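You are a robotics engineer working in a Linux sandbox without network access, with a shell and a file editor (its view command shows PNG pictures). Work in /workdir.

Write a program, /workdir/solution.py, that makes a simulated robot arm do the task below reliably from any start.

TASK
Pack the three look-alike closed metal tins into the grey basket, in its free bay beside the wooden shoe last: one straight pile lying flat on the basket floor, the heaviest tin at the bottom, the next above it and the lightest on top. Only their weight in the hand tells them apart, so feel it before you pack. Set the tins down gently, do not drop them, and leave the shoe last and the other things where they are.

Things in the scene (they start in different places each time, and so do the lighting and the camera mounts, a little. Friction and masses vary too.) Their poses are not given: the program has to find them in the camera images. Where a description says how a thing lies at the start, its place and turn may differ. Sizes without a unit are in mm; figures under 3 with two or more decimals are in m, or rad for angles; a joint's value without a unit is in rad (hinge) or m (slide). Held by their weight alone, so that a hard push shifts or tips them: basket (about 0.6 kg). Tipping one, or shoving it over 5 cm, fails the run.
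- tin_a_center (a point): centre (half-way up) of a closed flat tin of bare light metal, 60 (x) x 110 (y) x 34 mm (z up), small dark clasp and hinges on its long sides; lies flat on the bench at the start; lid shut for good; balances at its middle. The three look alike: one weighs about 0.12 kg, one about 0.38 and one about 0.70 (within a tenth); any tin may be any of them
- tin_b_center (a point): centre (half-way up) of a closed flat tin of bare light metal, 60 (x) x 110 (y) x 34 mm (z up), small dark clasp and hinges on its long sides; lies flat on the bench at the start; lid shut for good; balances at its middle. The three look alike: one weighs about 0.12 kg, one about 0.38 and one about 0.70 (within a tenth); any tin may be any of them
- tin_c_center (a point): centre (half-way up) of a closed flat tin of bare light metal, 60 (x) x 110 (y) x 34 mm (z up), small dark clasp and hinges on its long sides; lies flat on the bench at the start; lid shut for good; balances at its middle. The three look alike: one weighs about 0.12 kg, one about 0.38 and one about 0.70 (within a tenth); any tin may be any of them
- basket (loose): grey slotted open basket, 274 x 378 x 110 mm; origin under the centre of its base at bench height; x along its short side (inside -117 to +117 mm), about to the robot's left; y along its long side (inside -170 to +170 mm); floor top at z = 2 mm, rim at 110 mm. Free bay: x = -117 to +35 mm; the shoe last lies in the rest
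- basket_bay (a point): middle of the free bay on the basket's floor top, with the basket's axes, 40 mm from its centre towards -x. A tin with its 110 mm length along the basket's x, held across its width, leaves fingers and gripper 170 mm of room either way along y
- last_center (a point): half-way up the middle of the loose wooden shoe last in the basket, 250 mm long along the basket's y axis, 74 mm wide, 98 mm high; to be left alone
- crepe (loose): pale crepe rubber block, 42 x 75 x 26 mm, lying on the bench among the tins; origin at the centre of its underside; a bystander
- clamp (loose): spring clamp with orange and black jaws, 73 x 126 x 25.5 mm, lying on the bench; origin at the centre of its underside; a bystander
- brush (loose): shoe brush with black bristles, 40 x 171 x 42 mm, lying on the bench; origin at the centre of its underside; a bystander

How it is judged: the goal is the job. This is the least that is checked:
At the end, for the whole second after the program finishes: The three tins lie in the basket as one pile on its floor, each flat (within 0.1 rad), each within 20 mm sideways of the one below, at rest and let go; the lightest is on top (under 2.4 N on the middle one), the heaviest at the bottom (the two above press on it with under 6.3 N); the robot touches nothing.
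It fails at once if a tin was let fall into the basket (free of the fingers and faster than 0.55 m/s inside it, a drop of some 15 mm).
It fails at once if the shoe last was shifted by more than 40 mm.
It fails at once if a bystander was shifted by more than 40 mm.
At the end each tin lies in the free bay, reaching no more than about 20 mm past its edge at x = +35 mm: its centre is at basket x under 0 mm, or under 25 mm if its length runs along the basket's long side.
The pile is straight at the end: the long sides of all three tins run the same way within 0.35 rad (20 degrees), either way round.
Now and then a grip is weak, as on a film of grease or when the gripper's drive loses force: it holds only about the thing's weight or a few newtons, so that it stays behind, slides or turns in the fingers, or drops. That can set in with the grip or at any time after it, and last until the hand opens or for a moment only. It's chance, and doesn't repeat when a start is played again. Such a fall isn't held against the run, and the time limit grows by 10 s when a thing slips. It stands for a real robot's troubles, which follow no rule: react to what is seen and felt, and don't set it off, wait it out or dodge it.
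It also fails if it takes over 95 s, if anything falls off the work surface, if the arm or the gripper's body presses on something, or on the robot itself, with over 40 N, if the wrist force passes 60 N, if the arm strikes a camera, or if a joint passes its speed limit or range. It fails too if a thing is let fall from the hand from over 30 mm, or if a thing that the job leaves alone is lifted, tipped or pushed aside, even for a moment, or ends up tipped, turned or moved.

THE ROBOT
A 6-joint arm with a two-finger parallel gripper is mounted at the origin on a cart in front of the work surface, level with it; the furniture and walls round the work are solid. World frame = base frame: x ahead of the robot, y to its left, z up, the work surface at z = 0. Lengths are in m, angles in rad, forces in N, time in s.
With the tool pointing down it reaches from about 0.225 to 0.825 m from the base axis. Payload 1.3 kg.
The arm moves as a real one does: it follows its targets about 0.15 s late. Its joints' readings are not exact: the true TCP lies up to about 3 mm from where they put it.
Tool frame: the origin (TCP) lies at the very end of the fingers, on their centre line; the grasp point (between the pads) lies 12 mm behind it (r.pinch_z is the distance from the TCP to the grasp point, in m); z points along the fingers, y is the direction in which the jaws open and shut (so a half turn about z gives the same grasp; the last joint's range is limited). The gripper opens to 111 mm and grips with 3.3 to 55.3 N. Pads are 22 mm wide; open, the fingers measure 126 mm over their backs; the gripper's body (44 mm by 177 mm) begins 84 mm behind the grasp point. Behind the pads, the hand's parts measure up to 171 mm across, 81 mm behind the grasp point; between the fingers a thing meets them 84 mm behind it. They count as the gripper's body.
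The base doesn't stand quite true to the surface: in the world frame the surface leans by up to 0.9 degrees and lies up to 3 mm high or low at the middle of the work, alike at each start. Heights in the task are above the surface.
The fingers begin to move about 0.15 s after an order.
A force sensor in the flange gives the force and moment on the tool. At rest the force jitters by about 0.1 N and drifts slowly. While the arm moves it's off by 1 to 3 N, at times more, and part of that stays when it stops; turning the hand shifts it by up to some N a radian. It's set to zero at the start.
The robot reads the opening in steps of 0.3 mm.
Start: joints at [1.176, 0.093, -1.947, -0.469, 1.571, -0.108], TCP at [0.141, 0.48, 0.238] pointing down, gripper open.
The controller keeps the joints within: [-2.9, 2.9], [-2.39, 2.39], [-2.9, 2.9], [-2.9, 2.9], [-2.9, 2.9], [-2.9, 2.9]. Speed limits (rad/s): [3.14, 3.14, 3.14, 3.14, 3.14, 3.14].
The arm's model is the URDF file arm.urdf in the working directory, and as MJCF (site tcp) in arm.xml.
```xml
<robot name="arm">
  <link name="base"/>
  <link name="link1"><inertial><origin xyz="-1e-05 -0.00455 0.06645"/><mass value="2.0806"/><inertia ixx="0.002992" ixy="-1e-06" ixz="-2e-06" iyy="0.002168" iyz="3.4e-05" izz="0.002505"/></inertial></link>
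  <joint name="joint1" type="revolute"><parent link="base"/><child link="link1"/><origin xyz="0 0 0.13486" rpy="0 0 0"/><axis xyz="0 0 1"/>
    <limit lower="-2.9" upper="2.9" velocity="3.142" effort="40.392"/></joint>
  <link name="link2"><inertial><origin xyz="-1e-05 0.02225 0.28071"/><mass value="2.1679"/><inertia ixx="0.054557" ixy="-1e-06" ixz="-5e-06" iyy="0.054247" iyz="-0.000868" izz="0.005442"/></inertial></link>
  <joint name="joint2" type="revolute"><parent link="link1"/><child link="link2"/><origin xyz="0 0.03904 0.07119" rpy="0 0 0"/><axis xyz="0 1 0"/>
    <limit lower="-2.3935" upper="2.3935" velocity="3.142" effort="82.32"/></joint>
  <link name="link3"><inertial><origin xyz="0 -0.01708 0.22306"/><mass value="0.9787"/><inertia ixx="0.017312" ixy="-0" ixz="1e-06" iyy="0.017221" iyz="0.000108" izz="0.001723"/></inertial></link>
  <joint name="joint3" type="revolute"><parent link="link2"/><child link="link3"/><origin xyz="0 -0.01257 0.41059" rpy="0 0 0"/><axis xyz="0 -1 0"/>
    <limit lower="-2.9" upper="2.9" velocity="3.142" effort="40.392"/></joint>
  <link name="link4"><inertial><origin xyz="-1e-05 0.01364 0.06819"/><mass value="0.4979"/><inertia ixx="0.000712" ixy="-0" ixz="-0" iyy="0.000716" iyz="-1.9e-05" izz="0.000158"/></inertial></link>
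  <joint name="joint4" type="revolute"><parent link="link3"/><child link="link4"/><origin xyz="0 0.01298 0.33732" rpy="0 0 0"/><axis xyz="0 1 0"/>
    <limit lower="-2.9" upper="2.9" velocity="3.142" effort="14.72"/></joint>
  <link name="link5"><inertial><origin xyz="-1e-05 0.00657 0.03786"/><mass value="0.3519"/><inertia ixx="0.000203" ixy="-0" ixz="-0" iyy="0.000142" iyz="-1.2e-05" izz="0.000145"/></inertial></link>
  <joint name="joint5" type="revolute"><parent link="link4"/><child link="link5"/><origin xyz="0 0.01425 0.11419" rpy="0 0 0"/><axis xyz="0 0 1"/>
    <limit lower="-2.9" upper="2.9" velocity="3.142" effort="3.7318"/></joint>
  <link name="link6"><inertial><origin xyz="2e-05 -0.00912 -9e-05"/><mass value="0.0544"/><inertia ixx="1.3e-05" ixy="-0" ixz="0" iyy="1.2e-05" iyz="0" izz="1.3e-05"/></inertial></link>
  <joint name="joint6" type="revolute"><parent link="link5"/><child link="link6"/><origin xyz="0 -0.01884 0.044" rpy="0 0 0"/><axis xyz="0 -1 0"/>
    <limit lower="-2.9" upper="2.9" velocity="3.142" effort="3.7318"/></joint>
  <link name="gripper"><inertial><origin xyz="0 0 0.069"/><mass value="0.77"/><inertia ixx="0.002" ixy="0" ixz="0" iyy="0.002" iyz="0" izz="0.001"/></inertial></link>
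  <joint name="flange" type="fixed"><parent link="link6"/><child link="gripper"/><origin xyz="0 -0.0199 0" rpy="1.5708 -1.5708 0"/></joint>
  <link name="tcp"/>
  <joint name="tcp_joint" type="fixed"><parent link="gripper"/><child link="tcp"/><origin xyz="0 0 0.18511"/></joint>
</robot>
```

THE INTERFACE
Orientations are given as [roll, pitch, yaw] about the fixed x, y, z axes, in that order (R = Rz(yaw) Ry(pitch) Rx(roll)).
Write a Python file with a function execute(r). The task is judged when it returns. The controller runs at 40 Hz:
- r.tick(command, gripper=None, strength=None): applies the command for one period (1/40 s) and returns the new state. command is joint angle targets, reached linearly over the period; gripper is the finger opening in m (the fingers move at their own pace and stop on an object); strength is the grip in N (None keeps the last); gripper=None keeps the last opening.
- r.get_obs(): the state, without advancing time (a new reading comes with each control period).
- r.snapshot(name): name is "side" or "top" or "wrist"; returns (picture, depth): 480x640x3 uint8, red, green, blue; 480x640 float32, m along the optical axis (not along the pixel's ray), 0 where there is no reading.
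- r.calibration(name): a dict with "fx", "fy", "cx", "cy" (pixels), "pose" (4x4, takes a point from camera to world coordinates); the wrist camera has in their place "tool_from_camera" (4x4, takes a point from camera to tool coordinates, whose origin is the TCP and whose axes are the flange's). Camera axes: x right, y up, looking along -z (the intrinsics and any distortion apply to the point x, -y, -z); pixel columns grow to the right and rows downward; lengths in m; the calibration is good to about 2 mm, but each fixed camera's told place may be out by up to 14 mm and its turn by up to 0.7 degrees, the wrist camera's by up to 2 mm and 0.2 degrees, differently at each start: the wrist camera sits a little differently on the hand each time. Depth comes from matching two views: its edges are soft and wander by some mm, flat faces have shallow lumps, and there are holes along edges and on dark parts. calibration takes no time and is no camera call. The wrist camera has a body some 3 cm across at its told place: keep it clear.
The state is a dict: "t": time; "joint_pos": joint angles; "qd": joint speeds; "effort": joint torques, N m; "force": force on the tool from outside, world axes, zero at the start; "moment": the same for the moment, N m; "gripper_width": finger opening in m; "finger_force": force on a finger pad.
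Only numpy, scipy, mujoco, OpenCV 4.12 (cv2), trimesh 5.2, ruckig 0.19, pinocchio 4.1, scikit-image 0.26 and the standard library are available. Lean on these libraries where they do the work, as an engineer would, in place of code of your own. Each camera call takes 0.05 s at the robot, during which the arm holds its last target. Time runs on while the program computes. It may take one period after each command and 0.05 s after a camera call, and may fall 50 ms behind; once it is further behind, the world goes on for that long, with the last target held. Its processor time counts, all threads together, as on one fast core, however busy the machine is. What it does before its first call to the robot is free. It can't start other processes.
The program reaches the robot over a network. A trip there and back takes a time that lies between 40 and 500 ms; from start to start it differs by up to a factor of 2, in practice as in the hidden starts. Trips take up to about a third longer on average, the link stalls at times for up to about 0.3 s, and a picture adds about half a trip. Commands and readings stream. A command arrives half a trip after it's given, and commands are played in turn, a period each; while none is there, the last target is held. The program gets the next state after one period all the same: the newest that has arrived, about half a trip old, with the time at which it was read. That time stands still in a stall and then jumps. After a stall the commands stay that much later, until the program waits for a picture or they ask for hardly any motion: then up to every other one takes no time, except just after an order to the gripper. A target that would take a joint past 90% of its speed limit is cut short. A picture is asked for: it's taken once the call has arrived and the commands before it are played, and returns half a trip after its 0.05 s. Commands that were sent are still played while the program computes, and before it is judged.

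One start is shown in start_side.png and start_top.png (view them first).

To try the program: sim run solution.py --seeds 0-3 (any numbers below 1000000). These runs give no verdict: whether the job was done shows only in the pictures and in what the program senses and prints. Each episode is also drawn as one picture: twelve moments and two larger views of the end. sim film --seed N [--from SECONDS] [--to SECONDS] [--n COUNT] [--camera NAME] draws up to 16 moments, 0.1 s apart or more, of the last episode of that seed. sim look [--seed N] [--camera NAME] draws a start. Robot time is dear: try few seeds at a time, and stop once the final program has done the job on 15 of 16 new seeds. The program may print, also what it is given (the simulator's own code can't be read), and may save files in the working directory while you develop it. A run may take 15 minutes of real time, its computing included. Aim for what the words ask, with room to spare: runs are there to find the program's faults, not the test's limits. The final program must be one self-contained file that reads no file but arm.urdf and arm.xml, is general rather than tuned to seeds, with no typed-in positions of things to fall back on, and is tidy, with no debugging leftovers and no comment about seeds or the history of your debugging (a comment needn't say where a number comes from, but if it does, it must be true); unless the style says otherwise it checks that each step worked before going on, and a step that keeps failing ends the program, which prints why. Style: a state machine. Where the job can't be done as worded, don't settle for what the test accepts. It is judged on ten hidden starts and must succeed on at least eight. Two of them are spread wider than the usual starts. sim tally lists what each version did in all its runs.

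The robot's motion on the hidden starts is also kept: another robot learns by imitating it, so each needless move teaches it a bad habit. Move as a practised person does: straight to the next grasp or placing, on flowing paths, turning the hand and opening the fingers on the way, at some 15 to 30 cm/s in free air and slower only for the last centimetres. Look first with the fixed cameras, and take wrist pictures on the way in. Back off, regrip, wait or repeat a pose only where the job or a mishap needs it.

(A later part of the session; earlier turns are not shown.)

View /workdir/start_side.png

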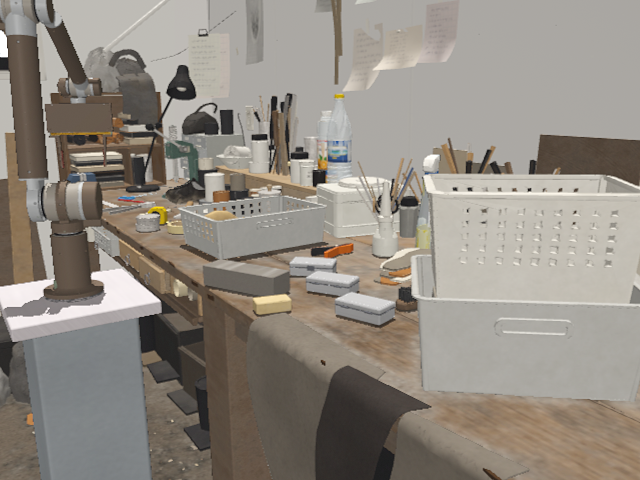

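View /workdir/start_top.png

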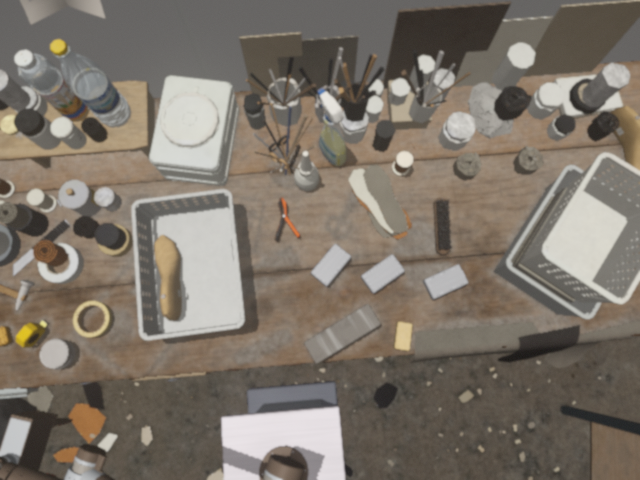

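```bash
cd /workdir; cat > solution.py <<'E'
"""Weigh three look-alike tins in the hand and pile them in the basket, heaviest first.

The top camera finds the tins, the basket and the clutter; the first wrist picture corrects its
placement. Each tin is lifted a little and weighed. If it is the next one for the pile it is
carried there, otherwise it is put back until its turn. A tin that slips is looked for, laid
flat if need be, and picked up again.

Poses are 4x4 matrices in the base frame. A tin's frame has its origin in the middle of the lid,
x along its length and z out of the lid. The basket's frame is the task's.
"""
import itertools
import os
from collections import Counter, deque
from dataclasses import dataclass
from enum import Enum, auto

import cv2
import mujoco
import numpy as np
from scipy.ndimage import uniform_filter1d
from scipy.optimize import least_squares
from scipy.spatial import cKDTree
from scipy.spatial.distance import cdist
from scipy.spatial.transform import Rotation

cv2.setNumThreads(1)

DT = 1 / 40
UP = np.array([0.0, 0.0, 1.0])

TIN_L, TIN_W, TIN_H = 0.110, 0.060, 0.034
TIN_HALF = np.array([TIN_L, TIN_W, TIN_H]) / 2
TIN_WEIGHTS = 9.81 * np.array([0.70, 0.38, 0.12])    # in the pile's order, from the bottom
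TIN_NAMES = ("heavy", "middle", "light")
RIM_HALF, FLOOR_HALF = np.array([0.137, 0.189]), np.array([0.117, 0.170])
RIM_Z, RIM_WIDTH, FLOOR_Z, BAY_X = 0.110, 0.012, 0.002, -0.040

REACH = (0.225, 0.825)
JOINT_LIMIT = np.array([2.9, 2.39, 2.9, 2.9, 2.9, 2.9])
MAX_OPENING, GRIP_FORCE = 0.111, 40.0

FREE_SPEED, NEAR_SPEED, LOWER_SPEED, TOUCH_SPEED, CREEP_SPEED = 0.28, 0.12, 0.08, 0.025, 0.012
ACCELERATION, TURN_SPEED, CORNER_RADIUS = 0.9, 1.7, 0.055
TRAVEL_MARGIN = 0.03        # room left under the hand and its load on the way
GRASP_MARGIN = 0.008        # room wanted round the hand at a grasp
WEIGH_LIFT = 0.016
HOVER = 0.045               # a carried tin is checked this far above its place
BUMP_FORCE = 7.0
MAX_PILE_TILT, MAX_BENCH_TILT = 0.22, 0.7    # how far the hand may lean to lay a tin flat
MAX_TRIES = 5


class Failure(Exception):
    """A step that cannot be made to work; the message says why."""


# ---------------------------------------------------------------- geometry

def make_pose(position=(0, 0, 0), rotation=np.eye(3)):
    pose = np.eye(4)
    pose[:3, :3], pose[:3, 3] = rotation, position
    return pose


def turn(axis, angle):
    return make_pose(rotation=cv2.Rodrigues(np.eye(3)["xyz".index(axis)] * angle)[0])


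def shift(x=0.0, y=0.0, z=0.0):
    return make_pose((x, y, z))


def transform(pose, points):
    return points @ pose[:3, :3].T + pose[:3, 3]


def local(pose, points):
    return (points - pose[:3, 3]) @ pose[:3, :3]


def unit(vector):
    return vector / np.linalg.norm(vector)


def angle_between(a, b):
    return float(np.arccos(np.clip(a @ b, -1, 1)))


def turn_between(a, b):
    """The rotation vector that takes the axes of pose a to those of pose b."""
    return cv2.Rodrigues(b[:3, :3] @ a[:3, :3].T)[0].ravel()


def distance(a, b):
    return float(np.linalg.norm(a[:3, 3] - b[:3, 3]))


def lean(tool):
    """How far the fingers point away from straight down."""
    return angle_between(-tool[:3, 2], UP)


def plane_pose(origin, normal, heading=(1.0, 0.0, 0.0)):
    """The frame with z along `normal` and x as near `heading` as it can be."""
    y = unit(np.cross(normal, heading))
    return make_pose(origin, np.column_stack([np.cross(y, normal), y, normal]))


def fit_plane(points, near, tolerances):
    """Refine the plane z = 0 of the frame `near` on the points that lie ever closer to it."""
    for tolerance in tolerances:
        p = local(near, points)
        p = p[np.abs(p[:, 2]) < tolerance]
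        if len(p) < 30:
            break
        a, b, c = np.linalg.lstsq(np.column_stack([p[:, :2], np.ones(len(p))]), p[:, 2], rcond=None)[0]
        near = near @ plane_pose((0, 0, c), unit(np.array([-a, -b, 1.0])))
    return near


def thin_out(points, cell):
    keys = np.floor(points / cell).astype(np.int64) @ np.array([1, 1 << 20, 1 << 40])
    return points[np.unique(keys, return_index=True)[1]]


def in_reach(points):
    radius = np.hypot(points[..., 0], points[..., 1])
    return (radius > REACH[0]) & (radius < REACH[1]) & (points[..., 0] > 0)


def outline(half, z, count):
    """Points round a level rectangle."""
    t, one = np.linspace(-1, 1, count), np.ones(count)
    xy = np.column_stack([np.concatenate([t, t, one, -one]), np.concatenate([one, -one, t, t])]) * half
    return np.column_stack([xy, np.full(len(xy), z)])


def tin_points(pose):
    """The edges of a tin's lid and base, and points across its lid."""
    rings = [outline(TIN_HALF[:2] * scale, z, 19) for scale, z in ((1, 0), (0.6, 0), (0.2, 0), (1, -TIN_H))]
    return transform(pose, np.vstack(rings))


def distance_from_tin(pose, points):
    return (np.abs(local(pose @ shift(z=-TIN_H / 2), points)) - TIN_HALF).max(axis=1)


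def wall_points(basket):
    rings = [outline(FLOOR_HALF + (RIM_HALF - RIM_WIDTH - FLOOR_HALF) * share, RIM_Z * share, 60)
             for share in np.linspace(0.2, 1, 6)]
    return transform(basket, np.vstack(rings + [outline(RIM_HALF, RIM_Z, 60)]))


def on_wall(basket, points):
    p = local(basket, points)
    return ((np.abs(p[:, :2]) < RIM_HALF + 0.008).all(axis=1) & (p[:, 2] < RIM_Z + 0.015)
            & (np.abs(p[:, :2]) > FLOOR_HALF - 0.006).any(axis=1))


def hand_clearance(tool, opening, points):
    """The least room between the points and the hand as it comes in along its fingers."""
    p = local(tool, points)
    blocks = np.array([     # middle x, y; half size x, y; front z
        [0, opening / 2 + 0.0045, 0.011, 0.0045, 0],
        [0, -opening / 2 - 0.0045, 0.011, 0.0045, 0],
        [0, 0, 0.019, opening / 2 + 0.030, -0.090],
        [0, 0, 0.022, 0.0885, -0.0955],
        [0.081, 0.020, 0.018, 0.018, -0.147],
        [0, 0, 0.060, 0.060, -0.160]])[:, None]
    gaps = np.maximum((np.abs(p[:, :2] - blocks[..., :2]) - blocks[..., 2:4]).max(axis=2), p[:, 2] - blocks[..., 4])
    return gaps.min(initial=1.0)


# ---------------------------------------------------------------- seeing

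def is_metal(colours):
    """Pale and nearly colourless, in light or in shadow."""
    red, green, blue = (colours[..., i].astype(np.float32) for i in range(3))
    return (blue > 0.8 * np.maximum(red, green)) & (blue > 40)


class View:
    """One picture with its depth, placed in the world by `pose`."""

    def __init__(self, picture, depth, calibration, pose, tolerance, stride):
        self.picture, self.pose, self.tolerance = picture, pose, tolerance
        self.depth = cv2.medianBlur(depth, 3)
        self.fx, self.fy, self.cx, self.cy = (calibration[k] for k in ("fx", "fy", "cx", "cy"))
        step = cv2.morphologyEx(self.depth, cv2.MORPH_GRADIENT, np.ones((3, 3), np.uint8))
        usable = (self.depth > 0) & (step < 0.045 * self.depth)     # no holes, no smear along edges
        v, u = (stride * index for index in np.nonzero(usable[::stride, ::stride]))
        d = self.depth[v, u]
        self.points = transform(pose, np.column_stack([(u - self.cx) / self.fx * d, (self.cy - v) / self.fy * d, -d]))
        self.metal = self.points[is_metal(picture[v, u])]

    def plane_evidence(self, frame, half, cell):
        """Look through a square grid on the plane z = 0 of `frame`, indexed [y, x].

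        +1: bare metal lies in the plane there; -1: it does not; 0: hidden or without a reading.
        """
        n = int(round(half / cell))
        axis = (np.arange(-n, n + 1) * cell).astype(np.float32)
        m = (np.linalg.inv(self.pose) @ frame).astype(np.float32)
        x, y, z = (m[i, 0] * axis[None, :] + m[i, 1] * axis[:, None] + m[i, 3] for i in range(3))
        plane_depth = np.maximum(-z, 1e-3)
        u = (self.cx + self.fx * x / plane_depth).astype(np.float32)
        v = (self.cy - self.fy * y / plane_depth).astype(np.float32)
        depth = cv2.remap(self.depth, u, v, cv2.INTER_NEAREST)
        height = local(frame, self.pose[:3, 3])[2] * (1 - depth / plane_depth)
        evidence = np.clip(3 + 2 * height / self.tolerance, -1, 1)
        evidence[~is_metal(cv2.remap(self.picture, u, v, cv2.INTER_NEAREST))] = -1
        evidence[(depth == 0) | (height > 1.5 * self.tolerance)] = 0
        return evidence.astype(np.float32)


def match_faces(view, frame, half, cell, yaws, size=(TIN_L, TIN_W), count=1):
    """The best places for a free-standing rectangular face in a plane, as (score, pose)."""
    evidence = view.plane_evidence(frame, half, cell)
    n = evidence.shape[0] // 2
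    inner, edge, outer = (tuple(int((s / 2 + d) / cell) * 2 + 1 for s in size) for d in (-0.003, 0.002, 0.010))
    best, best_yaw = np.full(evidence.shape, -2, np.float32), np.zeros(evidence.shape)
    for yaw in yaws:
        spin = cv2.getRotationMatrix2D((n, n), np.degrees(yaw), 1.0)
        turned = cv2.warpAffine(evidence, spin, evidence.shape)
        seen = np.maximum(turned, 0)
        around = cv2.boxFilter(seen, -1, outer, normalize=False) - cv2.boxFilter(seen, -1, edge, normalize=False)
        score = cv2.blur(turned, inner) - around / np.float32(np.prod(outer) - np.prod(edge))
        score = cv2.warpAffine(score, spin, evidence.shape, flags=cv2.INTER_LINEAR | cv2.WARP_INVERSE_MAP)
        best_yaw[score > best] = yaw
        np.maximum(best, score, out=best)
    matches = []
    for _ in range(count):
        _, score, _, (col, row) = cv2.minMaxLoc(best)
        pose = frame @ shift((col - n) * cell, (row - n) * cell) @ turn("z", best_yaw[row, col])
        matches.append((score, centre_face(view, pose, size)))
        cv2.circle(best, (col, row), int(size[1] / cell), -2, -1)
    return matches


def centre_face(view, pose, size):
    """Settle a matched face on its centroid and long axis, taking hidden parts as matched."""
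    cell = 0.001
    for _ in range(3):
        evidence = view.plane_evidence(pose, size[0] / 2 + 0.006, cell)
        n = evidence.shape[0] // 2
        x = np.abs(np.arange(-n, n + 1)) * cell
        y = x[:, None]
        inside = (x < size[0] / 2) & (y < size[1] / 2)
        mass = np.where(evidence == 0, inside, (evidence + 1) / 2) * (y < size[1] / 2 + 0.006)
        m = cv2.moments(mass.astype(np.float32))
        if m["m00"] < 100:
            break
        yaw = 0.5 * np.arctan2(2 * m["mu11"], m["mu20"] - m["mu02"])
        pose = pose @ shift((m["m10"] / m["m00"] - n) * cell, (m["m01"] / m["m00"] - n) * cell) @ turn("z", yaw)
    return pose


def fit_lid(view, pose):
    """The pose moved into the plane of the lid that is seen there."""
    within = (np.abs(local(pose, view.metal)[:, :2]) < TIN_HALF[:2] - 0.006).all(axis=1)
    return fit_plane(view.metal[within], pose, (0.010, 0.005, 0.003))


def track_tin(view, pose, span=0.02, least_score=0.8):
    """A tin whose lid is expected within `span` of `pose`; None if it is not seen there."""
    score, found = match_faces(view, fit_lid(view, pose), 0.066 + span, 0.002, np.radians(np.arange(-9, 10, 3)))[0]
    return fit_lid(view, found) if score > least_score else None


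def find_tin(view, points):
    """A tin lying any way up among the points: try each kind of face on their largest planes."""
    faces = (((TIN_L, TIN_W), np.eye(4), 1.0),
             ((TIN_L, TIN_H), shift(z=-TIN_W / 2) @ turn("x", np.pi / 2) @ shift(z=TIN_H / 2), 0.9),
             ((TIN_W, TIN_H), shift(z=-TIN_L / 2) @ turn("x", np.pi / 2) @ turn("z", np.pi / 2) @ shift(z=TIN_H / 2), 0.8))
    points = thin_out(points, 0.003)
    best_score, best = 0.55, None
    for _ in range(4):
        if len(points) < 100 or best_score > 0.9:
            break
        seeds = points[:: len(points) // 60]
        patches = points[cKDTree(points).query(seeds, 40)[1]]
        middles = patches.mean(axis=1)
        normals = np.linalg.svd(patches - middles[:, None], full_matrices=False)[2][:, 2]
        normals *= np.sign(((view.pose[:3, 3] - middles) * normals).sum(axis=1))[:, None]
        offsets = points - middles[:, None]
        inliers = (np.abs(np.einsum("spi,si->sp", offsets, normals)) < 0.003) & (np.linalg.norm(offsets, axis=2) < 0.11)
        k = np.argmax(inliers.sum(axis=1))
        patch, points = points[inliers[k]], points[~inliers[k]]
        heading = np.eye(3)[np.argmin(np.abs(normals[k]))]
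        plane = fit_plane(patch, plane_pose(patch.mean(axis=0), normals[k], heading), (0.004, 0.002))
        for size, lid_from_face, trust in faces:
            score, face = match_faces(view, plane, 0.1, 0.002, np.radians(np.arange(0, 180, 6)), size)[0]
            if score * trust > best_score:
                best_score, best = score * trust, face @ lid_from_face
    return best if best is None else lid_towards(best, UP)


def lid_towards(pose, direction):
    """The same box, with the broad face that looks towards `direction` taken as its lid."""
    return pose if pose[:3, 2] @ direction >= 0 else pose @ shift(z=-TIN_H) @ turn("x", np.pi)


def find_bench(points):
    """The bench as a frame: the commonest level near z = 0 within the arm's reach."""
    points = points[in_reach(points) & (np.abs(points[:, 2]) < 0.05)]
    if len(points) < 500:
        raise Failure("the bench is not in view")
    counts, edges = np.histogram(points[:, 2], bins=np.arange(-0.05, 0.051, 0.004))
    level = edges[np.argmax(uniform_filter1d(counts, 3))] + 0.002
    return fit_plane(points[::3], shift(z=level), (0.015, 0.010, 0.006, 0.004, 0.004))


def fit_rim(points, basket):
    """Slide and turn the basket on the bench until its rim lies on the points."""
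    def moved(change):
        return shift(change[0], change[1]) @ turn("z", change[2])

    def off_rim(change, p):
        return (np.abs(local(moved(change), p)[:, :2]) - (RIM_HALF - RIM_WIDTH / 2)).max(axis=1)

    p = local(basket, points)
    p = p[np.abs(p[:, 2] - (RIM_Z - 0.005)) < 0.013]
    p = thin_out(p[np.abs(off_rim(np.zeros(3), p)) < 0.018], 0.003)
    if len(p) < 150:
        return basket
    fit = least_squares(lambda change: np.append(off_rim(change, p), 3 * change), np.zeros(3),
                        loss="soft_l1", f_scale=0.003)
    return basket @ moved(fit.x)


def find_basket(points, bench):
    """Match the rim's four sides, then turn the frame so that the shoe last is on its +x side."""
    p = local(bench, points)
    p = p[(np.hypot(p[:, 0], p[:, 1]) < REACH[1] + RIM_HALF[1]) & (p[:, 0] > 0)]
    rim = p[np.abs(p[:, 2] - (RIM_Z - 0.008)) < 0.016, :2]
    cell, n = 0.005, 205
    across, along = np.round((RIM_HALF - RIM_WIDTH / 2) / cell).astype(int)
    best_score, basket = 0.6, None
    for yaw in np.pi / 2 + np.radians(np.arange(-45, 46, 3)):
        axes = turn("z", yaw)[:2, :2]
        image = np.zeros((2 * n + 1, 2 * n + 1), np.float32)
        col, row = np.round(rim @ axes / cell).astype(int).T + n
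        image[row, col] = 1
        ends = np.sqrt(np.abs(cv2.blur(cv2.dilate(image, np.ones((3, 1))), (2 * across - 3, 1))))
        sides = np.sqrt(np.abs(cv2.blur(cv2.dilate(image, np.ones((1, 3))), (1, 2 * along - 3))))
        scores = (np.roll(ends, along, 0) + np.roll(ends, -along, 0) + np.roll(sides, across, 1)
                  + np.roll(sides, -across, 1)) / 4 - cv2.blur(image, (2 * across - 7, 2 * along - 7))
        _, score, _, place = cv2.minMaxLoc(scores)
        centre = axes @ (np.array(place) - n) * cell
        if score > best_score and in_reach(centre):
            best_score, basket = score, bench @ shift(*centre) @ turn("z", yaw)
    if basket is None:
        return None
    basket = fit_rim(points, basket)
    p = local(basket, points)
    last = p[(np.abs(p[:, :2]) < FLOOR_HALF - 0.015).all(axis=1) & (p[:, 2] > 0.04) & (p[:, 2] < RIM_Z)]
    return basket @ turn("z", np.pi) if len(last) and np.median(last[:, 0]) < 0 else basket


# ---------------------------------------------------------------- moving

def plan_path(start, goal, via=(), turn_span=None, ending=(), top_speed=FREE_SPEED):
    """Tool poses, one for each period, along straight legs with rounded corners.

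    turn_span: two of the corners; the hand turns between them (by default all along).
    ending: (distance, speed) pairs that slow the last part of the way.
    """
    corners = [start[:3, 3]]
    for point in via:
        if min(np.linalg.norm(point - corners[-1]), np.linalg.norm(point - goal[:3, 3])) > 0.006:
            corners.append(point)
    corners = np.array(corners + [goal[:3, 3]])
    lengths = np.linalg.norm(np.diff(corners, axis=0), axis=1) + 1e-6
    marks = np.append(0, np.cumsum(lengths))
    s = np.linspace(0, marks[-1], max(int(marks[-1] / 0.001), 30))

    def on_legs(at):
        return np.stack([np.interp(at, marks, c) for c in corners.T], axis=-1)

    points = on_legs(s)
    for i in range(1, len(corners) - 1):
        before = min(CORNER_RADIUS, lengths[i - 1] * (0.9 if i == 1 else 0.5))
        after = min(CORNER_RADIUS, lengths[i] * (0.9 if i == len(corners) - 2 else 0.5))
        bend = (s > marks[i] - before) & (s < marks[i] + after)
        t = ((s[bend] - marks[i] + before) / (before + after))[:, None]
        points[bend] = ((1 - t) ** 2 * on_legs(marks[i] - before) + 2 * t * (1 - t) * corners[i]
                        + t ** 2 * on_legs(marks[i] + after))

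    rotation = turn_between(start, goal)
    s0, s1 = (0, marks[-1]) if turn_span is None else marks[cdist(turn_span, corners).argmin(axis=1)] + (-0.01, 0.01)
    s0, s1 = max(s0, 0), min(s1, marks[-1])
    share = np.clip((s - s0) / (s1 - s0), 0, 1)
    share = (share + share * share * (3 - 2 * share)) / 2

    steps = np.diff(points, axis=0)
    ds = np.maximum(np.linalg.norm(steps, axis=1), 1e-9)
    curvature = np.linalg.norm(np.gradient(steps / ds[:, None], axis=0), axis=1) / ds
    speed = np.minimum(np.sqrt(1.5 * ACCELERATION / (curvature + 1e-6)),
                       TURN_SPEED * ds / (np.abs(np.diff(share)) * np.linalg.norm(rotation) + 1e-12))
    for length, limit in ((np.inf, top_speed), *ending):
        speed = np.where(s[1:] > marks[-1] - length, np.minimum(speed, limit), speed)
    ramp = 2 * ACCELERATION * (np.cumsum(ds) - ds / 2)
    squared = np.minimum.reduce([speed ** 2, ramp, 2 * ACCELERATION * ds.sum() - ramp])
    squared = np.minimum.accumulate(squared - ramp) + ramp
    squared = np.minimum.accumulate((squared + ramp)[::-1])[::-1] - ramp
    times = np.append(0, np.cumsum(ds / np.sqrt(np.maximum(squared, 1e-18))))

    ticks = np.arange(-1, np.ceil(times[-1] / DT) + 3) * DT
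    samples = np.column_stack([np.interp(ticks, times, c) for c in (*points.T, share)])
    samples = uniform_filter1d(samples, 5, axis=0, mode="nearest")
    turns = Rotation.from_rotvec(samples[:, 3:] * rotation).as_matrix()
    return [make_pose(p, r @ start[:3, :3]) for p, r in zip(samples[:, :3], turns)]


def plan_route(start, goal, obstacles, load=None, leave=0.0, enter=0.0, ending=()):
    """A path that rises by `leave`, passes over the obstacles and comes down by `enter`.

    load: the points of a carried tin, in the tool frame.
    """
    if np.linalg.norm((goal - start)[:2, 3]) < 0.006 and np.linalg.norm(turn_between(start, goal)) < 0.1:
        return plan_path(start, goal, ending=ending)
    out, into = (pose[:3, 3] - pose[:3, 2] * (run if lean(pose) > 0.1 else 0) / 2
                 for pose, run in ((start, leave), (goal, enter)))
    tips = np.vstack([outline((0.011, 0.063), 0, 2)] + ([] if load is None else [load]))
    tips = np.vstack([tips @ pose[:3, :3].T for pose in (start, goal)])
    tilt = max(lean(start), lean(goal))
    layers = ((np.hypot(tips[:, 0], tips[:, 1]).max() + 0.012, -tips[:, 2].min()),      # radius, drop below the TCP
              (0.115 + 0.1 * np.sin(tilt), 0.09 * (np.sin(tilt) - np.cos(tilt))))
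    line = np.linspace(out, into, int(np.linalg.norm(into - out) / 0.01) + 2)
    around = (np.abs(obstacles[:, :2] - (out + into)[:2] / 2) < np.abs(into - out)[:2] / 2 + 0.2).all(axis=1)
    apart = cdist(line[:, :2], obstacles[around, :2])
    line[:, 2] = np.max([np.where(apart < radius, obstacles[around, 2] + drop, 0).max(axis=1, initial=0)
                         for radius, drop in layers], axis=0) + TRAVEL_MARGIN
    line[0, 2], line[-1, 2] = max(line[0, 2], start[2, 3] + leave), max(line[-1, 2], goal[2, 3] + enter)

    def arch(i, j):
        """The few points between i and j over which a taut string would pass."""
        excess = line[i:j + 1, 2] - np.linspace(line[i, 2], line[j, 2], j - i + 1)
        k = i + int(np.argmax(excess))
        return arch(i, k) + [k] + arch(k, j) if excess.max() > 0.005 else []

    peaks = arch(0, len(line) - 1)
    for end in (0, len(line) - 1):      # a peak close to an end would only make a kink
        for k in [k for k in peaks if abs(k - end) <= 4]:
            line[end, 2] = max(line[end, 2], line[k, 2])
    peaks = arch(0, len(line) - 1)
    return plan_path(start, goal, [out, line[0], *line[peaks], line[-1], into], line[[0, -1]], ending)


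class Arm:
    """Streams tool poses to the robot and keeps its latest readings."""

    def __init__(self, robot):
        folder = "." if os.path.exists("arm.xml") else os.path.dirname(os.path.abspath(__file__))
        self.model = mujoco.MjModel.from_xml_path(os.path.join(folder, "arm.xml"))
        self.data = mujoco.MjData(self.model)
        self.robot = robot
        self.state = robot.get_obs()
        self.joints = np.array(self.state["joint_pos"])
        self.target = self.forward(self.joints)
        self.last_step = np.zeros(3)
        self.opening = MAX_OPENING
        self.readings = deque([self.state], maxlen=80)

    def forward(self, joints):
        self.data.qpos[:] = joints
        mujoco.mj_kinematics(self.model, self.data)
        return make_pose(self.data.site_xpos[0], self.data.site_xmat[0].reshape(3, 3))

    def inverse(self, pose):
        """Joint angles for a tool pose, got to from the present ones; None if there are none."""
        joints, jacobian = self.joints, np.zeros((6, 6))
        for _ in range(40):
            now = self.forward(joints)
            error = np.append(pose[:3, 3] - now[:3, 3], turn_between(now, pose))
            if np.abs(error).max() < 2e-5:
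                return joints if (np.abs(joints) < JOINT_LIMIT - 0.02).all() else None
            mujoco.mj_comPos(self.model, self.data)
            mujoco.mj_jacSite(self.model, self.data, jacobian[:3], jacobian[3:], 0)
            step = jacobian.T @ np.linalg.solve(jacobian @ jacobian.T + 1e-5 * np.eye(6), error)
            joints = joints + step * min(1.0, 0.3 / np.abs(step).max())
        return None

    def can_reach(self, pose):
        """Whether the pose is in reach with room left at the joints' ends and the wrist unfolded."""
        joints = self.inverse(pose)
        return joints is not None and (np.abs(joints) < JOINT_LIMIT - 0.15).all() and np.sin(joints[4]) > 0.4

    def is_own(self, points):
        """Which of the points lie on the robot itself."""
        tcp = self.pose[:3, 3]
        chain = np.vstack([self.data.xpos, tcp])
        spine = np.linspace(chain[:-1], chain[1:], 12).reshape(-1, 3)
        return cKDTree(spine).query(points, distance_upper_bound=0.12)[0] < 0.12

    @property
    def pose(self):
        return self.forward(self.state["joint_pos"])

    @property
    def width(self):
        return self.state["gripper_width"]

    def upward_force(self, samples):
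        return float(np.mean([reading["force"][2] for reading in list(self.readings)[-samples:]]))

    def tick(self, pose=None):
        self.last_step = np.zeros(3)
        if pose is not None:
            joints = self.inverse(pose)
            if joints is None:
                raise Failure(f"the arm cannot reach {pose[:3, 3].round(3)}")
            self.joints, self.target, self.last_step = joints, pose, (pose - self.target)[:3, 3]
        self.state = self.robot.tick(self.joints, gripper=self.opening, strength=GRIP_FORCE)
        if self.state["t"] > self.readings[-1]["t"]:
            self.readings.append(self.state)

    def follow(self, path, stop=lambda: False):
        """Play a path; False if `stop` cut it short."""
        for pose in path:
            self.tick(pose)
            if stop():
                return False
        return True

    def wait(self, done, timeout=1.5):
        for _ in range(int(timeout / DT)):
            if done():
                return True
            self.tick()
        return done()

    def dwell(self, seconds):
        """Hold still for this long by the robot's clock."""
        until = self.state["t"] + seconds
        self.wait(lambda: self.state["t"] >= until)

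    def arrived(self, tolerance):
        return distance(self.pose, self.target) < tolerance

    def brake(self):
        step = self.last_step
        self.follow(shift(*step * share) @ self.target for share in (0.8, 0.6, 0.4, 0.2))

    def give_way(self):
        """Take the target back to where the hand is, so that it stops pressing."""
        position, here = self.target[:3, 3], self.pose[:3, 3]
        self.follow([make_pose(p, self.target[:3, :3]) for p in np.linspace(position, here, 4)[1:]])

    def look(self, name):
        before = np.array(self.state["joint_pos"])
        picture, depth = self.robot.snapshot(name)
        calibration = self.robot.calibration(name)
        self.state = self.robot.get_obs()
        if name != "wrist":
            return View(picture, depth, calibration, np.array(calibration["pose"]), 0.008, 1)
        tool = self.forward(0.3 * before + 0.7 * np.array(self.state["joint_pos"]))    # taken between the two
        view = View(picture, depth, calibration, tool @ calibration["tool_from_camera"], 0.004, 3)
        view.tool = tool
        return view


# ---------------------------------------------------------------- the job

@dataclass(eq=False)
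class Tin:
    pose: np.ndarray
    home: np.ndarray            # where it first lay: a known free place on the bench
    seen_close: bool = False    # its pose comes from the wrist camera or from the hand
    level: int = None           # its place in the pile, once weighed


@dataclass
class Grasp:
    tool: np.ndarray
    opening: float
    span: float                 # the tin's size between the pads


class State(Enum):
    SURVEY = auto()
    CHOOSE = auto()
    SIGHT = auto()
    REACH = auto()
    GRIP = auto()
    WEIGH = auto()
    PUT_BACK = auto()
    CARRY = auto()
    STACK = auto()
    LAY_FLAT = auto()
    SEARCH = auto()
    INSPECT = auto()
    DONE = auto()


class Packer:
    """The state machine: each state is a method of the same name that returns the next state."""

    def __init__(self, robot):
        self.arm = Arm(robot)
        self.bench = self.basket = self.clutter = None
        self.top_corrected = False
        self.tins, self.pile = [], []
        self.tin = self.grasp = None
        self.in_hand = None     # the held tin's pose in the tool frame
        self.tare = 0.0
        self.mishaps = Counter()

    def run(self):
        state = State.SURVEY
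        while state is not State.DONE:
            state = getattr(self, state.name.lower())()

    def report(self, text):
        print(f"{self.arm.state['t']:5.1f} s  {text}")

    def retry(self, trouble, state):
        """Note a step that went wrong and go on to `state`, unless it keeps going wrong."""
        self.mishaps[trouble] += 1
        if self.mishaps[trouble] >= MAX_TRIES:
            raise Failure(f"{trouble}, {MAX_TRIES} times")
        self.report(trouble)
        return state

    # ------------------------------------------------------------ states

    def survey(self):
        view = self.arm.look("top")
        self.bench = find_bench(view.points)
        self.basket = find_basket(view.points, self.bench)
        lids = self.bench @ shift(REACH[1] / 2, 0, TIN_H)
        matches = match_faces(view, lids, 0.7, 0.004, np.radians(np.arange(0, 180, 10)), count=6)
        poses = [pose for score, pose in matches if score > 0.65 and in_reach(pose[:3, 3])][:3]
        if self.basket is None or len(poses) < 3:
            return self.retry("the top camera does not show the basket and three tins", State.SURVEY)
        self.tins = [Tin(pose, pose) for pose in poses]
        points = view.points[(local(self.bench, view.points)[:, 2] > 0.012)
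                             & (np.hypot(view.points[:, 0], view.points[:, 1]) < REACH[1] + 0.2)]
        points = thin_out(points, 0.004)
        known = self.arm.is_own(points) | on_wall(self.basket, points)
        for pose in poses:
            known |= distance_from_tin(pose, points) < 0.009
        self.clutter = points[~known]
        self.correct_scene(shift(z=-local(np.eye(4), transform(self.bench, np.array([0.5, 0, 0])))[2]))
        return State.CHOOSE

    def choose(self):
        """The tin that is next in the pile if it is known, otherwise the nearest one not yet weighed."""
        if len(self.pile) == len(self.tins):
            return State.INSPECT
        due = [tin for tin in self.tins if tin.level == len(self.pile)]
        unweighed = [tin for tin in self.tins if tin.level is None]
        self.tin = min(due or unweighed, key=lambda tin: distance(tin.pose, self.arm.target))
        return State.REACH if self.tin.seen_close else State.SIGHT

    def sight(self):
        """Take a wrist picture on the way in, and fix every tin that it shows."""
        height = 0.09 if self.top_corrected else 0.13
        above = [self.tin.pose @ shift(z=height) @ turn("z", yaw) @ turn("x", np.pi) for yaw in (0, np.pi)]
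        view = self.look_from(above)
        if not self.top_corrected:
            self.correct_top(view)
        for tin in self.tins:
            if not tin.seen_close and tin not in self.pile:
                pose = track_tin(view, tin.pose, least_score=0.8 if tin is self.tin else 0.93)
                if pose is not None:
                    tin.pose, tin.seen_close = self.levelled(pose), True
        return State.REACH if self.tin.seen_close else self.retry("a tin is not where it was", State.SEARCH)

    def reach(self):
        arm = self.arm
        self.grasp = self.plan_grasp()
        beside = np.linalg.norm((self.grasp.tool - arm.target)[:2, 3]) < 0.04 and lean(self.grasp.tool) < 0.1 \
            and np.linalg.norm(turn_between(arm.target, self.grasp.tool)) < 0.15
        ending = ((0.03, NEAR_SPEED),)
        if beside:
            path = plan_path(arm.target, self.grasp.tool, self.funnel(self.grasp.tool), ending=ending)
        else:
            path = self.route(self.grasp.tool, enter=0.08, ending=ending)
        last_part = len(path) - sum(1 for _ in itertools.takewhile(
            lambda pose: distance(pose, self.grasp.tool) < 0.06, reversed(path)))
        self.open_on_the_way(path[:last_part], self.grasp.opening)
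        free = arm.upward_force(8)
        if not arm.follow(path[last_part:], lambda: arm.upward_force(2) > free + BUMP_FORCE):
            arm.give_way()
            return self.retry("the hand met something on its way down", State.SEARCH)
        return State.GRIP

    def grip(self):
        arm, span = self.arm, self.grasp.span
        arm.wait(lambda: arm.arrived(0.012))
        arm.opening = span - 0.014
        arm.wait(lambda: arm.width < span + 0.003 and arm.state["finger_force"] > 0.5 * GRIP_FORCE or self.is_empty(), 1.2)
        untouched = [r["force"][2] for r in arm.readings if r["gripper_width"] > span + 0.003 and r["finger_force"] < 1]
        self.tare = np.mean(untouched[-6:]) if untouched else arm.upward_force(6)
        if abs(arm.width - span) > 0.005:
            return self.retry("the fingers did not close on the tin", State.SEARCH)
        if arm.state["finger_force"] < 0.5 * GRIP_FORCE:
            self.release(self.grasp.opening)
            return self.retry("the grip is weak", State.GRIP)
        self.in_hand = lid_towards(np.linalg.inv(self.grasp.tool) @ self.tin.pose, -UP)
        self.in_hand[1, 3] -= (self.in_hand @ shift(z=-TIN_H / 2))[1, 3]      # the jaws centre it
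        if self.hand_tilt() > MAX_PILE_TILT:
            return State.LAY_FLAT
        return State.WEIGH if self.tin.level is None else State.CARRY

    def weigh(self):
        arm = self.arm
        arm.follow(plan_path(arm.target, shift(z=WEIGH_LIFT) @ arm.target))
        arm.wait(lambda: arm.arrived(0.0015))
        arm.dwell(0.25)
        weight = self.tare - arm.upward_force(8)
        held_at = self.in_hand
        if not self.check_hold():
            return self.retry("a tin slipped out of the fingers", State.SEARCH)
        if self.sag(held_at) > WEIGH_LIFT / 3:
            return self.retry("a tin slid in the fingers", State.PUT_BACK)
        level = int(np.argmin(np.abs(TIN_WEIGHTS - weight)))
        rivals = [tin for tin in self.tins if tin.level == level]
        if rivals or abs(weight - TIN_WEIGHTS[level]) > 0.1 * TIN_WEIGHTS[level] + 0.8:
            for tin in rivals:
                tin.level = level if tin in self.pile else None
            return self.retry("a weight does not fit", State.PUT_BACK)
        self.tin.level = level
        self.report(f"{weight:.1f} N: the {TIN_NAMES[level]} tin")
        return State.CARRY if level == len(self.pile) else State.PUT_BACK

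    def put_back(self):
        if self.hand_tilt() > MAX_PILE_TILT:
            return State.LAY_FLAT
        held = self.arm.target @ self.in_hand
        place = plane_pose(held[:3, 3], self.tin.pose[:3, 2], held[:3, 0])
        place = place @ shift(z=local(place, self.tin.pose[:3, 3])[2])
        return self.set_down(place @ np.linalg.inv(self.in_hand), self.grasp.opening) or State.CHOOSE

    def carry(self):
        hover = shift(z=HOVER) @ self.pile_tool()
        if not self.arm.follow(self.route(hover), self.is_empty) or not self.check_hold():
            return self.retry("a tin slipped out of the fingers", State.SEARCH)
        if self.hand_tilt() > MAX_PILE_TILT:
            return self.retry("a tin turned in the fingers", State.LAY_FLAT)
        return State.STACK

    def stack(self):
        trouble = self.set_down(self.pile_tool(), TIN_W + 0.026)
        if trouble:
            return trouble
        if not self.sits_right(self.tin.pose):
            return self.retry("a tin came to rest off its place", State.SEARCH)
        self.pile.append(self.tin)
        self.report(f"the {TIN_NAMES[self.tin.level]} tin is packed")
        return State.CHOOSE

    def lay_flat(self):
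        """Lay a tin that sits askew in the fingers on the bench, to take it again properly."""
        tool, opening = self.plan_lay_flat()
        if not self.arm.follow(self.route(shift(z=0.02) @ tool, enter=0.05), self.is_empty):
            return self.retry("a tin slipped out of the fingers", State.SEARCH)
        return self.set_down(tool, opening) or self.retry("a tin had to be laid down again", State.SEARCH)

    def search(self):
        """Look for the tin at hand: below the hand first, then over the bay and where it came from."""
        arm = self.arm
        if arm.last_step[2] < -0.001:
            arm.give_way()
        arm.opening = max(arm.opening, TIN_W + 0.02)
        arm.brake()
        self.in_hand = None
        for tin in self.tins:
            tin.seen_close = False
        for spot in (arm.pose, self.basket @ shift(BAY_X), self.tin.home):
            heading = self.tin.pose[:3, 0] if lean(arm.target) > 0.1 else arm.target[:3, 0]
            above = plane_pose((*spot[:2, 3], self.bench_height(spot) + 0.2), -UP, heading)
            view = self.look_from([above, above @ turn("z", np.pi)])
            pose = self.find_stray(view)
            if pose is not None:
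                break
        else:
            raise Failure("a tin is lost and not to be seen")
        self.tin.pose, self.tin.seen_close = pose, True
        if self.tin.level == len(self.pile) and self.sits_right(pose):
            self.pile.append(self.tin)
            self.report(f"the {TIN_NAMES[self.tin.level]} tin lies right on the pile")
            return State.CHOOSE
        return State.REACH

    def inspect(self):
        """Draw back, and see that the top tin lies flat and straight at the top of the pile."""
        self.tin = self.pile.pop()
        above = self.arm.target.copy()
        above[2, 3] = max(above[2, 3], self.tin.pose[2, 3] + 0.08)
        pose = track_tin(self.look_from([above], self.arm.opening), self.tin.pose)
        if pose is None or not self.sits_right(pose):
            return self.retry("the top tin does not lie right", State.SEARCH)
        self.report("the pile is complete")
        return State.DONE

    # ------------------------------------------------------------ the scene

    def correct_scene(self, correction):
        self.bench, self.basket = correction @ self.bench, correction @ self.basket
        self.clutter = transform(correction, self.clutter)
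        for tin in self.tins:
            tin.pose, tin.home = correction @ tin.pose, correction @ tin.home

    def correct_top(self, view):
        """Move all that the top camera saw so that it agrees with a wrist picture of a tin."""
        bench, told = find_bench(view.points), self.tin.pose
        on_bench = bench @ shift(*local(bench, told[:3, 3])[:2], TIN_H)
        pose = track_tin(view, plane_pose(on_bench[:3, 3], bench[:3, 2], told[:3, 0]), span=0.045)
        if pose is not None:
            self.correct_scene(plane_pose(pose[:3, 3], bench[:3, 2], told[:3, 0]) @ np.linalg.inv(told))
            self.top_corrected = True

    def bench_height(self, pose):
        return pose[2, 3] - local(self.bench, pose[:3, 3])[2]

    def levelled(self, pose):
        """A lid that leans no more than the camera's error is taken as level."""
        normal = self.bench[:3, 2]
        return plane_pose(pose[:3, 3], normal, pose[:3, 0]) if angle_between(pose[:3, 2], normal) < 0.04 else pose

    def obstacles(self, near=None):
        """All but the tin at hand, as points; only those round a pose if `near` is given."""
        points = np.vstack([self.clutter, wall_points(self.basket)]
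                           + [tin_points(tin.pose) for tin in self.tins if tin is not self.tin])
        if near is None:
            return points
        reach = np.hypot(*(points - near[:3, 3])[:, :2].T)
        return points[reach < 0.12 + np.maximum(points[:, 2], 0) * (lean(near @ turn("x", np.pi)) > 0.1)]

    def find_stray(self, view):
        """The pose of a tin among the metal in view that nothing known accounts for."""
        self.basket = fit_rim(view.points, self.basket)
        for tin in self.tins:
            if tin is not self.tin and tin not in self.pile[:-1]:
                pose = track_tin(view, tin.pose, span=0.012, least_score=0.9)
                if pose is not None and distance(pose, tin.pose) < 0.02:
                    tin.pose, tin.seen_close = self.levelled(pose), True
        points = view.metal
        points = points[(local(self.bench, points)[:, 2] > 0.01) & (local(view.tool, points)[:, 2] > 0.02)]
        points = points[cKDTree(self.obstacles()).query(points, distance_upper_bound=0.01)[0] > 0.01]
        for tin in self.tins:
            if tin is not self.tin:
                points = points[distance_from_tin(tin.pose, points) > 0.005]
        pose = find_tin(view, points)
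        return pose if pose is None else self.levelled(pose)

    def pile_place(self):
        """Where the next tin's lid belongs."""
        below = self.pile[-1].pose if self.pile else self.basket @ shift(BAY_X, 0, FLOOR_Z)
        return plane_pose(below[:3, 3], self.bench[:3, 2], below[:3, 0]) @ shift(z=TIN_H)

    def sits_right(self, pose):
        error = np.linalg.inv(self.pile_place()) @ pose
        leeway = (0.009, 0.009 if self.pile else 0.05, 0.009)
        return (np.abs(error[:3, 3]) < leeway).all() and error[2, 2] > np.cos(0.06) and abs(error[0, 0]) > np.cos(0.12)

    # ------------------------------------------------------------ planning

    def nearest_turn(self, tools):
        """Of some tool poses, the one in reach that takes the least turn of the hand."""
        for tool in sorted(tools, key=lambda t: np.linalg.norm(turn_between(self.arm.target, t))):
            if self.arm.can_reach(tool):
                return tool
        raise Failure(f"the arm cannot reach {tools[0][:3, 3].round(3)}")

    def pile_tool(self):
        return self.nearest_turn([self.pile_place() @ turn("z", yaw) @ np.linalg.inv(self.in_hand) for yaw in (0, np.pi)])

    def route(self, goal, enter=0.0, ending=()):
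        start, obstacles = self.arm.target, self.obstacles()
        if self.in_hand is None:
            obstacles = np.vstack([obstacles, tin_points(self.tin.pose)])
        leave = float(np.clip(self.bench_height(start) + 0.09 - start[2, 3], 0, None))
        if self.in_hand is not None or any(distance_from_tin(t.pose, start[None, :3, 3])[0] < 0.01 for t in self.tins):
            leave = max(leave, 0.06)
        load = None if self.in_hand is None else tin_points(self.in_hand)
        return plan_route(start, goal, obstacles, load, leave, enter, ending)

    def funnel(self, tool):
        """A corner that has the hand lined up before its fingertips pass the lid."""
        rise = self.arm.target[2, 3] - tool[2, 3]
        return [tool[:3, 3] + UP * max(0.07, rise - 0.05)] if rise > 0.08 else []

    def grasp_options(self):
        """(cost, grasp, room beside the tin) for the ways to take the tin at hand."""
        centre = self.tin.pose @ shift(z=-TIN_H / 2)
        length, width, normal = centre[:3, :3].T
        jaws, span = (width, TIN_W) if abs(width[2]) < 0.7 else (normal, TIN_H)
        down = unit(-UP + jaws * jaws[2])
        if span == TIN_W and normal[2] > np.cos(0.1):
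            directions = [-normal]
        else:
            side = np.cross(jaws, down)
            directions = [down * np.cos(a) + side * np.sin(a) for a in np.arange(-0.6, 0.61, 0.15)]
            directions += [-normal] if span == TIN_W and normal[2] > np.cos(0.6) else []
        for direction, flip in itertools.product(directions, (1, -1)):
            axes = plane_pose(centre[:3, 3], direction, np.cross(flip * jaws, direction))
            if not self.arm.can_reach(axes):
                continue
            askew = np.arccos(min(abs(direction @ normal), 1)) if span == TIN_W else lean(axes)
            base = (0.0006 * np.linalg.norm(turn_between(self.arm.target, axes)) + 0.004 * askew
                    + 0.002 * (askew > MAX_PILE_TILT - 0.03))
            depths = (0.009, 0.002, -0.005) if span == TIN_W else (-0.012,)
            for depth, along, aside, gap in itertools.product(
                    depths, (0, 0.008, -0.008, 0.016, -0.016), (0, 0.004, -0.004, 0.01, -0.01, 0.016, -0.016),
                    (0.013, 0.008, 0.005, 0.003)):
                opening = span + 2 * (gap + abs(aside))
                cost = base + 0.1 * (depths[0] - depth) + 0.15 * (abs(along) + abs(aside)) + 0.03 * (0.013 - gap)
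                if opening <= MAX_OPENING:
                    yield cost + max(GRASP_MARGIN - gap, 0), cost, axes, (along, aside, depth), gap, opening, span

    def plan_grasp(self):
        """The most natural grasp that leaves room round the hand."""
        obstacles = self.obstacles(self.tin.pose)
        best_cost, best, best_room = np.inf, None, 0.0
        for bound, cost, axes, (along, aside, depth), gap, opening, span in sorted(self.grasp_options(), key=lambda o: o[0])[:900]:
            if bound >= best_cost:
                break
            tool = shift(*self.tin.pose[:3, 0] * along) @ axes @ shift(0, aside, depth)
            tips = local(self.bench, transform(tool, outline((0.011, opening / 2 + 0.008), 0, 2)))[:, 2].min()
            room = min(hand_clearance(tool, opening, obstacles), gap, tips + 0.002, GRASP_MARGIN)
            if cost + GRASP_MARGIN - room < best_cost:
                best_cost, best, best_room = cost + GRASP_MARGIN - room, Grasp(tool, opening, span), room
        if best is None or best_room < -0.004:
            raise Failure("a tin lies where the fingers cannot get at it")
        return best

    def plan_lay_flat(self):
        """The tool pose and opening that lay the held tin as flat as can be on a free place."""
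        opening = self.grasp.span + (0.024 if self.grasp.span == TIN_W else 0.05)
        options = []
        for tin, yaw in itertools.product(self.tins, np.arange(8) * np.pi / 4):
            place = tin.home @ turn("z", yaw)
            tool = place @ np.linalg.inv(self.in_hand)
            excess = max(lean(tool) - MAX_BENCH_TILT, 0)
            back = Rotation.from_rotvec(unit(np.cross(tool[:3, 2], -UP)) * excess).as_matrix()
            tool = make_pose(place[:3, 3], back) @ shift(*-place[:3, 3]) @ tool
            tool = shift(z=-local(self.bench, tin_points(tool @ self.in_hand))[:, 2].min()) @ tool
            if self.arm.can_reach(tool) and self.arm.can_reach(shift(z=0.15) @ tool):
                obstacles = self.obstacles()
                obstacles = obstacles[np.hypot(*(obstacles - place[:3, 3])[:, :2].T) < 0.3]
                beside = (np.abs(local(place, obstacles)[:, :2]) - TIN_HALF[:2]).max(axis=1).min(initial=1.0)
                room = min(hand_clearance(tool, opening, obstacles), beside, 0.025)
                cost = 0.02 * distance(tool, self.arm.target) + 0.003 * np.linalg.norm(turn_between(self.arm.target, tool))
                if room > 0.002:
                    options.append((cost - room, tool))
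        if not options:
            raise Failure("there is no free place to lay a tin down")
        return min(options, key=lambda option: option[0])[1], opening

    # ------------------------------------------------------------ the hand

    def open_on_the_way(self, path, opening):
        """Follow a path, and set the fingers once they have left what they stood beside."""
        start = self.arm.target
        for pose in path:
            if distance(pose, start) > 0.045:
                self.arm.opening = opening
            self.arm.tick(pose)
        self.arm.opening = opening

    def look_from(self, tools, opening=MAX_OPENING):
        goal = self.nearest_turn(tools)
        if distance(goal, self.arm.target) > 0.001:
            self.open_on_the_way(self.route(goal), opening)
        self.arm.wait(lambda: self.arm.arrived(0.003))
        return self.arm.look("wrist")

    def is_empty(self):
        return self.arm.width < self.grasp.span - 0.005

    def hand_tilt(self):
        """How far the hand must lean for the held tin to lie flat."""
        return angle_between(self.in_hand[:3, 2], -UP)

    def sag(self, earlier):
        """How much further out of the fingers the held tin reaches than it did."""
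        return tin_points(self.in_hand)[:, 2].max() - tin_points(earlier)[:, 2].max()

    def check_hold(self):
        """See how the tin sits in the fingers; False if it is gone."""
        view = self.arm.look("wrist")
        if self.is_empty():
            return False
        pose = track_tin(view, view.tool @ self.in_hand, least_score=0.7)
        if pose is None:
            between = (np.abs(local(view.tool, view.metal)) < (0.075, TIN_W / 2 + 0.002, 0.075)).all(axis=1)
            pose = find_tin(view, view.metal[between])
        if pose is not None:
            seen = lid_towards(np.linalg.inv(view.tool) @ pose, -UP)
            pitch = np.arctan2(seen[0, 2], -seen[2, 2])      # the pads leave it no other way to turn
            pitch = pitch if abs(pitch) > 0.03 else 0.0
            self.in_hand = shift(seen[0, 3], 0, seen[2, 3]) @ turn("y", -pitch) @ turn("x", np.pi)
        return True

    def release(self, opening):
        self.arm.opening = opening
        if not self.arm.wait(lambda: self.arm.width > self.grasp.span + 0.004):
            raise Failure("the fingers do not open")

    def set_down(self, tool, opening):
        """Lower the held tin until its weight is borne and let go; returns a state only on trouble."""
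        arm = self.arm
        weight = max(self.tare - arm.upward_force(6), 0) if self.tin.level is None else TIN_WEIGHTS[self.tin.level]
        loaded = np.median([reading["force"][2] for reading in list(arm.readings)[-16:]])

        def bumped():
            return arm.upward_force(2) > loaded + weight + BUMP_FORCE / 2 or self.is_empty()

        def borne():
            near = arm.pose[2, 3] < tool[2, 3] + 0.008
            return near and arm.upward_force(2) > loaded + 0.7 * weight + 1.0 or bumped()

        ending = ((0.005, TOUCH_SPEED),)
        path = plan_path(arm.target, shift(z=-0.001) @ tool, ending=ending, top_speed=LOWER_SPEED)
        touched = not arm.follow(path, bumped)
        if touched:
            arm.give_way()
        else:
            arm.wait(lambda: borne() or arm.arrived(0.001))
            touched = borne() or not arm.follow(plan_path(arm.target, shift(z=-0.014) @ tool, top_speed=CREEP_SPEED), borne)
        if self.is_empty():
            return self.retry("a tin slipped out of the fingers", State.SEARCH)
        if not touched:
            return self.retry("nothing bears the tin at its place", State.LAY_FLAT)
        self.tin.pose = self.levelled(arm.pose @ self.in_hand)
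        self.release(opening)
        self.in_hand = None
        return None


def execute(r):
    try:
        Packer(r).run()
    except Failure as failure:
        print(f"Stopped: {failure}.")
E
cat > mk.sh <<'E'
cat solution.py - rec.py $1 > dev.py <<'X'

_run=Packer.run
def _r(self):
    state = State.SURVEY
    while state is not State.DONE:
        REC.M.append((len(REC.L),state.name))
        s0=state
        state = getattr(self, state.name.lower())()
        if s0 in (State.REACH,): print('   grasp',np.linalg.inv(self.tin.pose).dot(self.grasp.tool)[:3,3],round(self.grasp.opening,3),'lean',round(lean(self.grasp.tool),2))
        if s0 in (State.WEIGH,State.CARRY) and self.in_hand is not None: print('   hand',self.in_hand[:3,3],round(self.hand_tilt(),3))
        if s0 in (State.STACK,State.SEARCH): print('   in basket',local(self.basket,self.tin.pose[:3,3]),self.tin.pose[:3,2])
    v=self.arm.look('wrist'); B=fit_rim(v.points,self.basket); T=track_tin(v,self.tin.pose)
    print('   rim shift',local(self.basket,B[:3,3]),'top',local(B,T[:3,3]),(B[:3,:3].T@T[:3,0]))
Packer.run=_r
X
E
sh mk.sh; sim run dev.py --seeds 0,7
```

```text
seed 0: ran (49.86 s, 0.24 s of it while the program computed)
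  peaks (forces smoothed over 0.04 s; joint_speed as a share of its limit): {'wrist_N': 9.65, 'joint_speed': 0.38}
  printed:
       grasp [ 0.     0.    -0.026] 0.086 lean 0.02
      6.5 s  1.5 N: the light tin
       hand [ 0.0001  0.     -0.0252] 0.0
       grasp [ 0.    -0.    -0.026] 0.086 lean 0.02
     12.7 s  a tin slid in the fingers
       hand [ 0.002   0.     -0.0096] 0.0
       grasp [-0.    -0.    -0.026] 0.086 lean 0.02
     15.9 s  4.1 N: the middle tin
       hand [-0.0009  0.     -0.0258] 0.0
       grasp [-0.     0.    -0.026] 0.086 lean 0.02
     22.9 s  a tin slid in the fingers
       hand [ 0.0026  0.     -0.0097] 0.0
       grasp [-0.     0.    -0.019] 0.086 lean 0.02
     28.4 s  7.1 N: the heavy tin
       hand [-0.0033  0.     -0.0306] 0.0
       hand [-0.0031  0.     -0.0306] 0.0
     33.6 s  the heavy tin is packed
       in basket [-0.0387 -0.0015  0.0348] [-0.0116 -0.0116  0.9999]
       grasp [ 0.     0.    -0.026] 0.086 lean 0.02
       hand [-0.001   0.     -0.0252] 0.0
     41.0 s  the middle tin is packed
       in basket [-0.038  -0.0023  0.0686] [-0.0116 -0.0116  0.9999]
       grasp [-0.    -0.    -0.026] 0.086 lean 0.02
       hand [ 0.0019  0.     -0.0253] 0.0
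     47.0 s  the light tin is packed
       in basket [-0.0377 -0.0031  0.1027] [-0.0116 -0.0116  0.9999]
     48.3 s  the pile is complete
       rim shift [ 0.0021  0.009  -0.    ] top [-0.0401 -0.0132  0.1029] [ 1.      0.0015 -0.0021]
    data/r_221671794.pkl
seed 7: ran (40.08 s, 0.41 s of it while the program computed)
  peaks (forces smoothed over 0.04 s; joint_speed as a share of its limit): {'wrist_N': 8.57, 'joint_speed': 0.35}
  printed:
       grasp [ 0.     0.    -0.026] 0.086 lean 0.01
      7.3 s  1.1 N: the light tin
       hand [-0.0033  0.     -0.0252] 0.0
       grasp [-0.     0.    -0.012] 0.086 lean 0.01
     14.1 s  7.2 N: the heavy tin
       hand [-0.0006  0.     -0.0115] 0.0
       hand [-0.0004  0.     -0.0115] 0.0
     19.1 s  the heavy tin is packed
       in basket [-0.0396 -0.0009  0.0362] [-0.0128 -0.0059  0.9999]
       grasp [-0.     0.    -0.026] 0.086 lean 0.01
     25.3 s  3.5 N: the middle tin
       hand [-0.      0.     -0.0254] 0.0
       hand [ 0.0005  0.     -0.0253] 0.0
     30.3 s  the middle tin is packed
       in basket [-0.039  -0.0015  0.0703] [-0.0128 -0.0059  0.9999]
       grasp [-0.     0.    -0.026] 0.086 lean 0.01
       hand [ 0.0009  0.     -0.0255] 0.0
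     37.0 s  the light tin is packed
       in basket [-0.0388 -0.0022  0.1044] [-0.0128 -0.0059  0.9999]
     38.4 s  the pile is complete
       rim shift [0.0056 0.0033 0.    ] top [-0.0441 -0.0064  0.1043] [1.     0.0032 0.003 ]
    data/r_221646447.pkl
seed 0 drawn, picture: /workdir/pics/film_10_0.png
seed 7 drawn, picture: /workdir/pics/film_10_7.png
2 run
```

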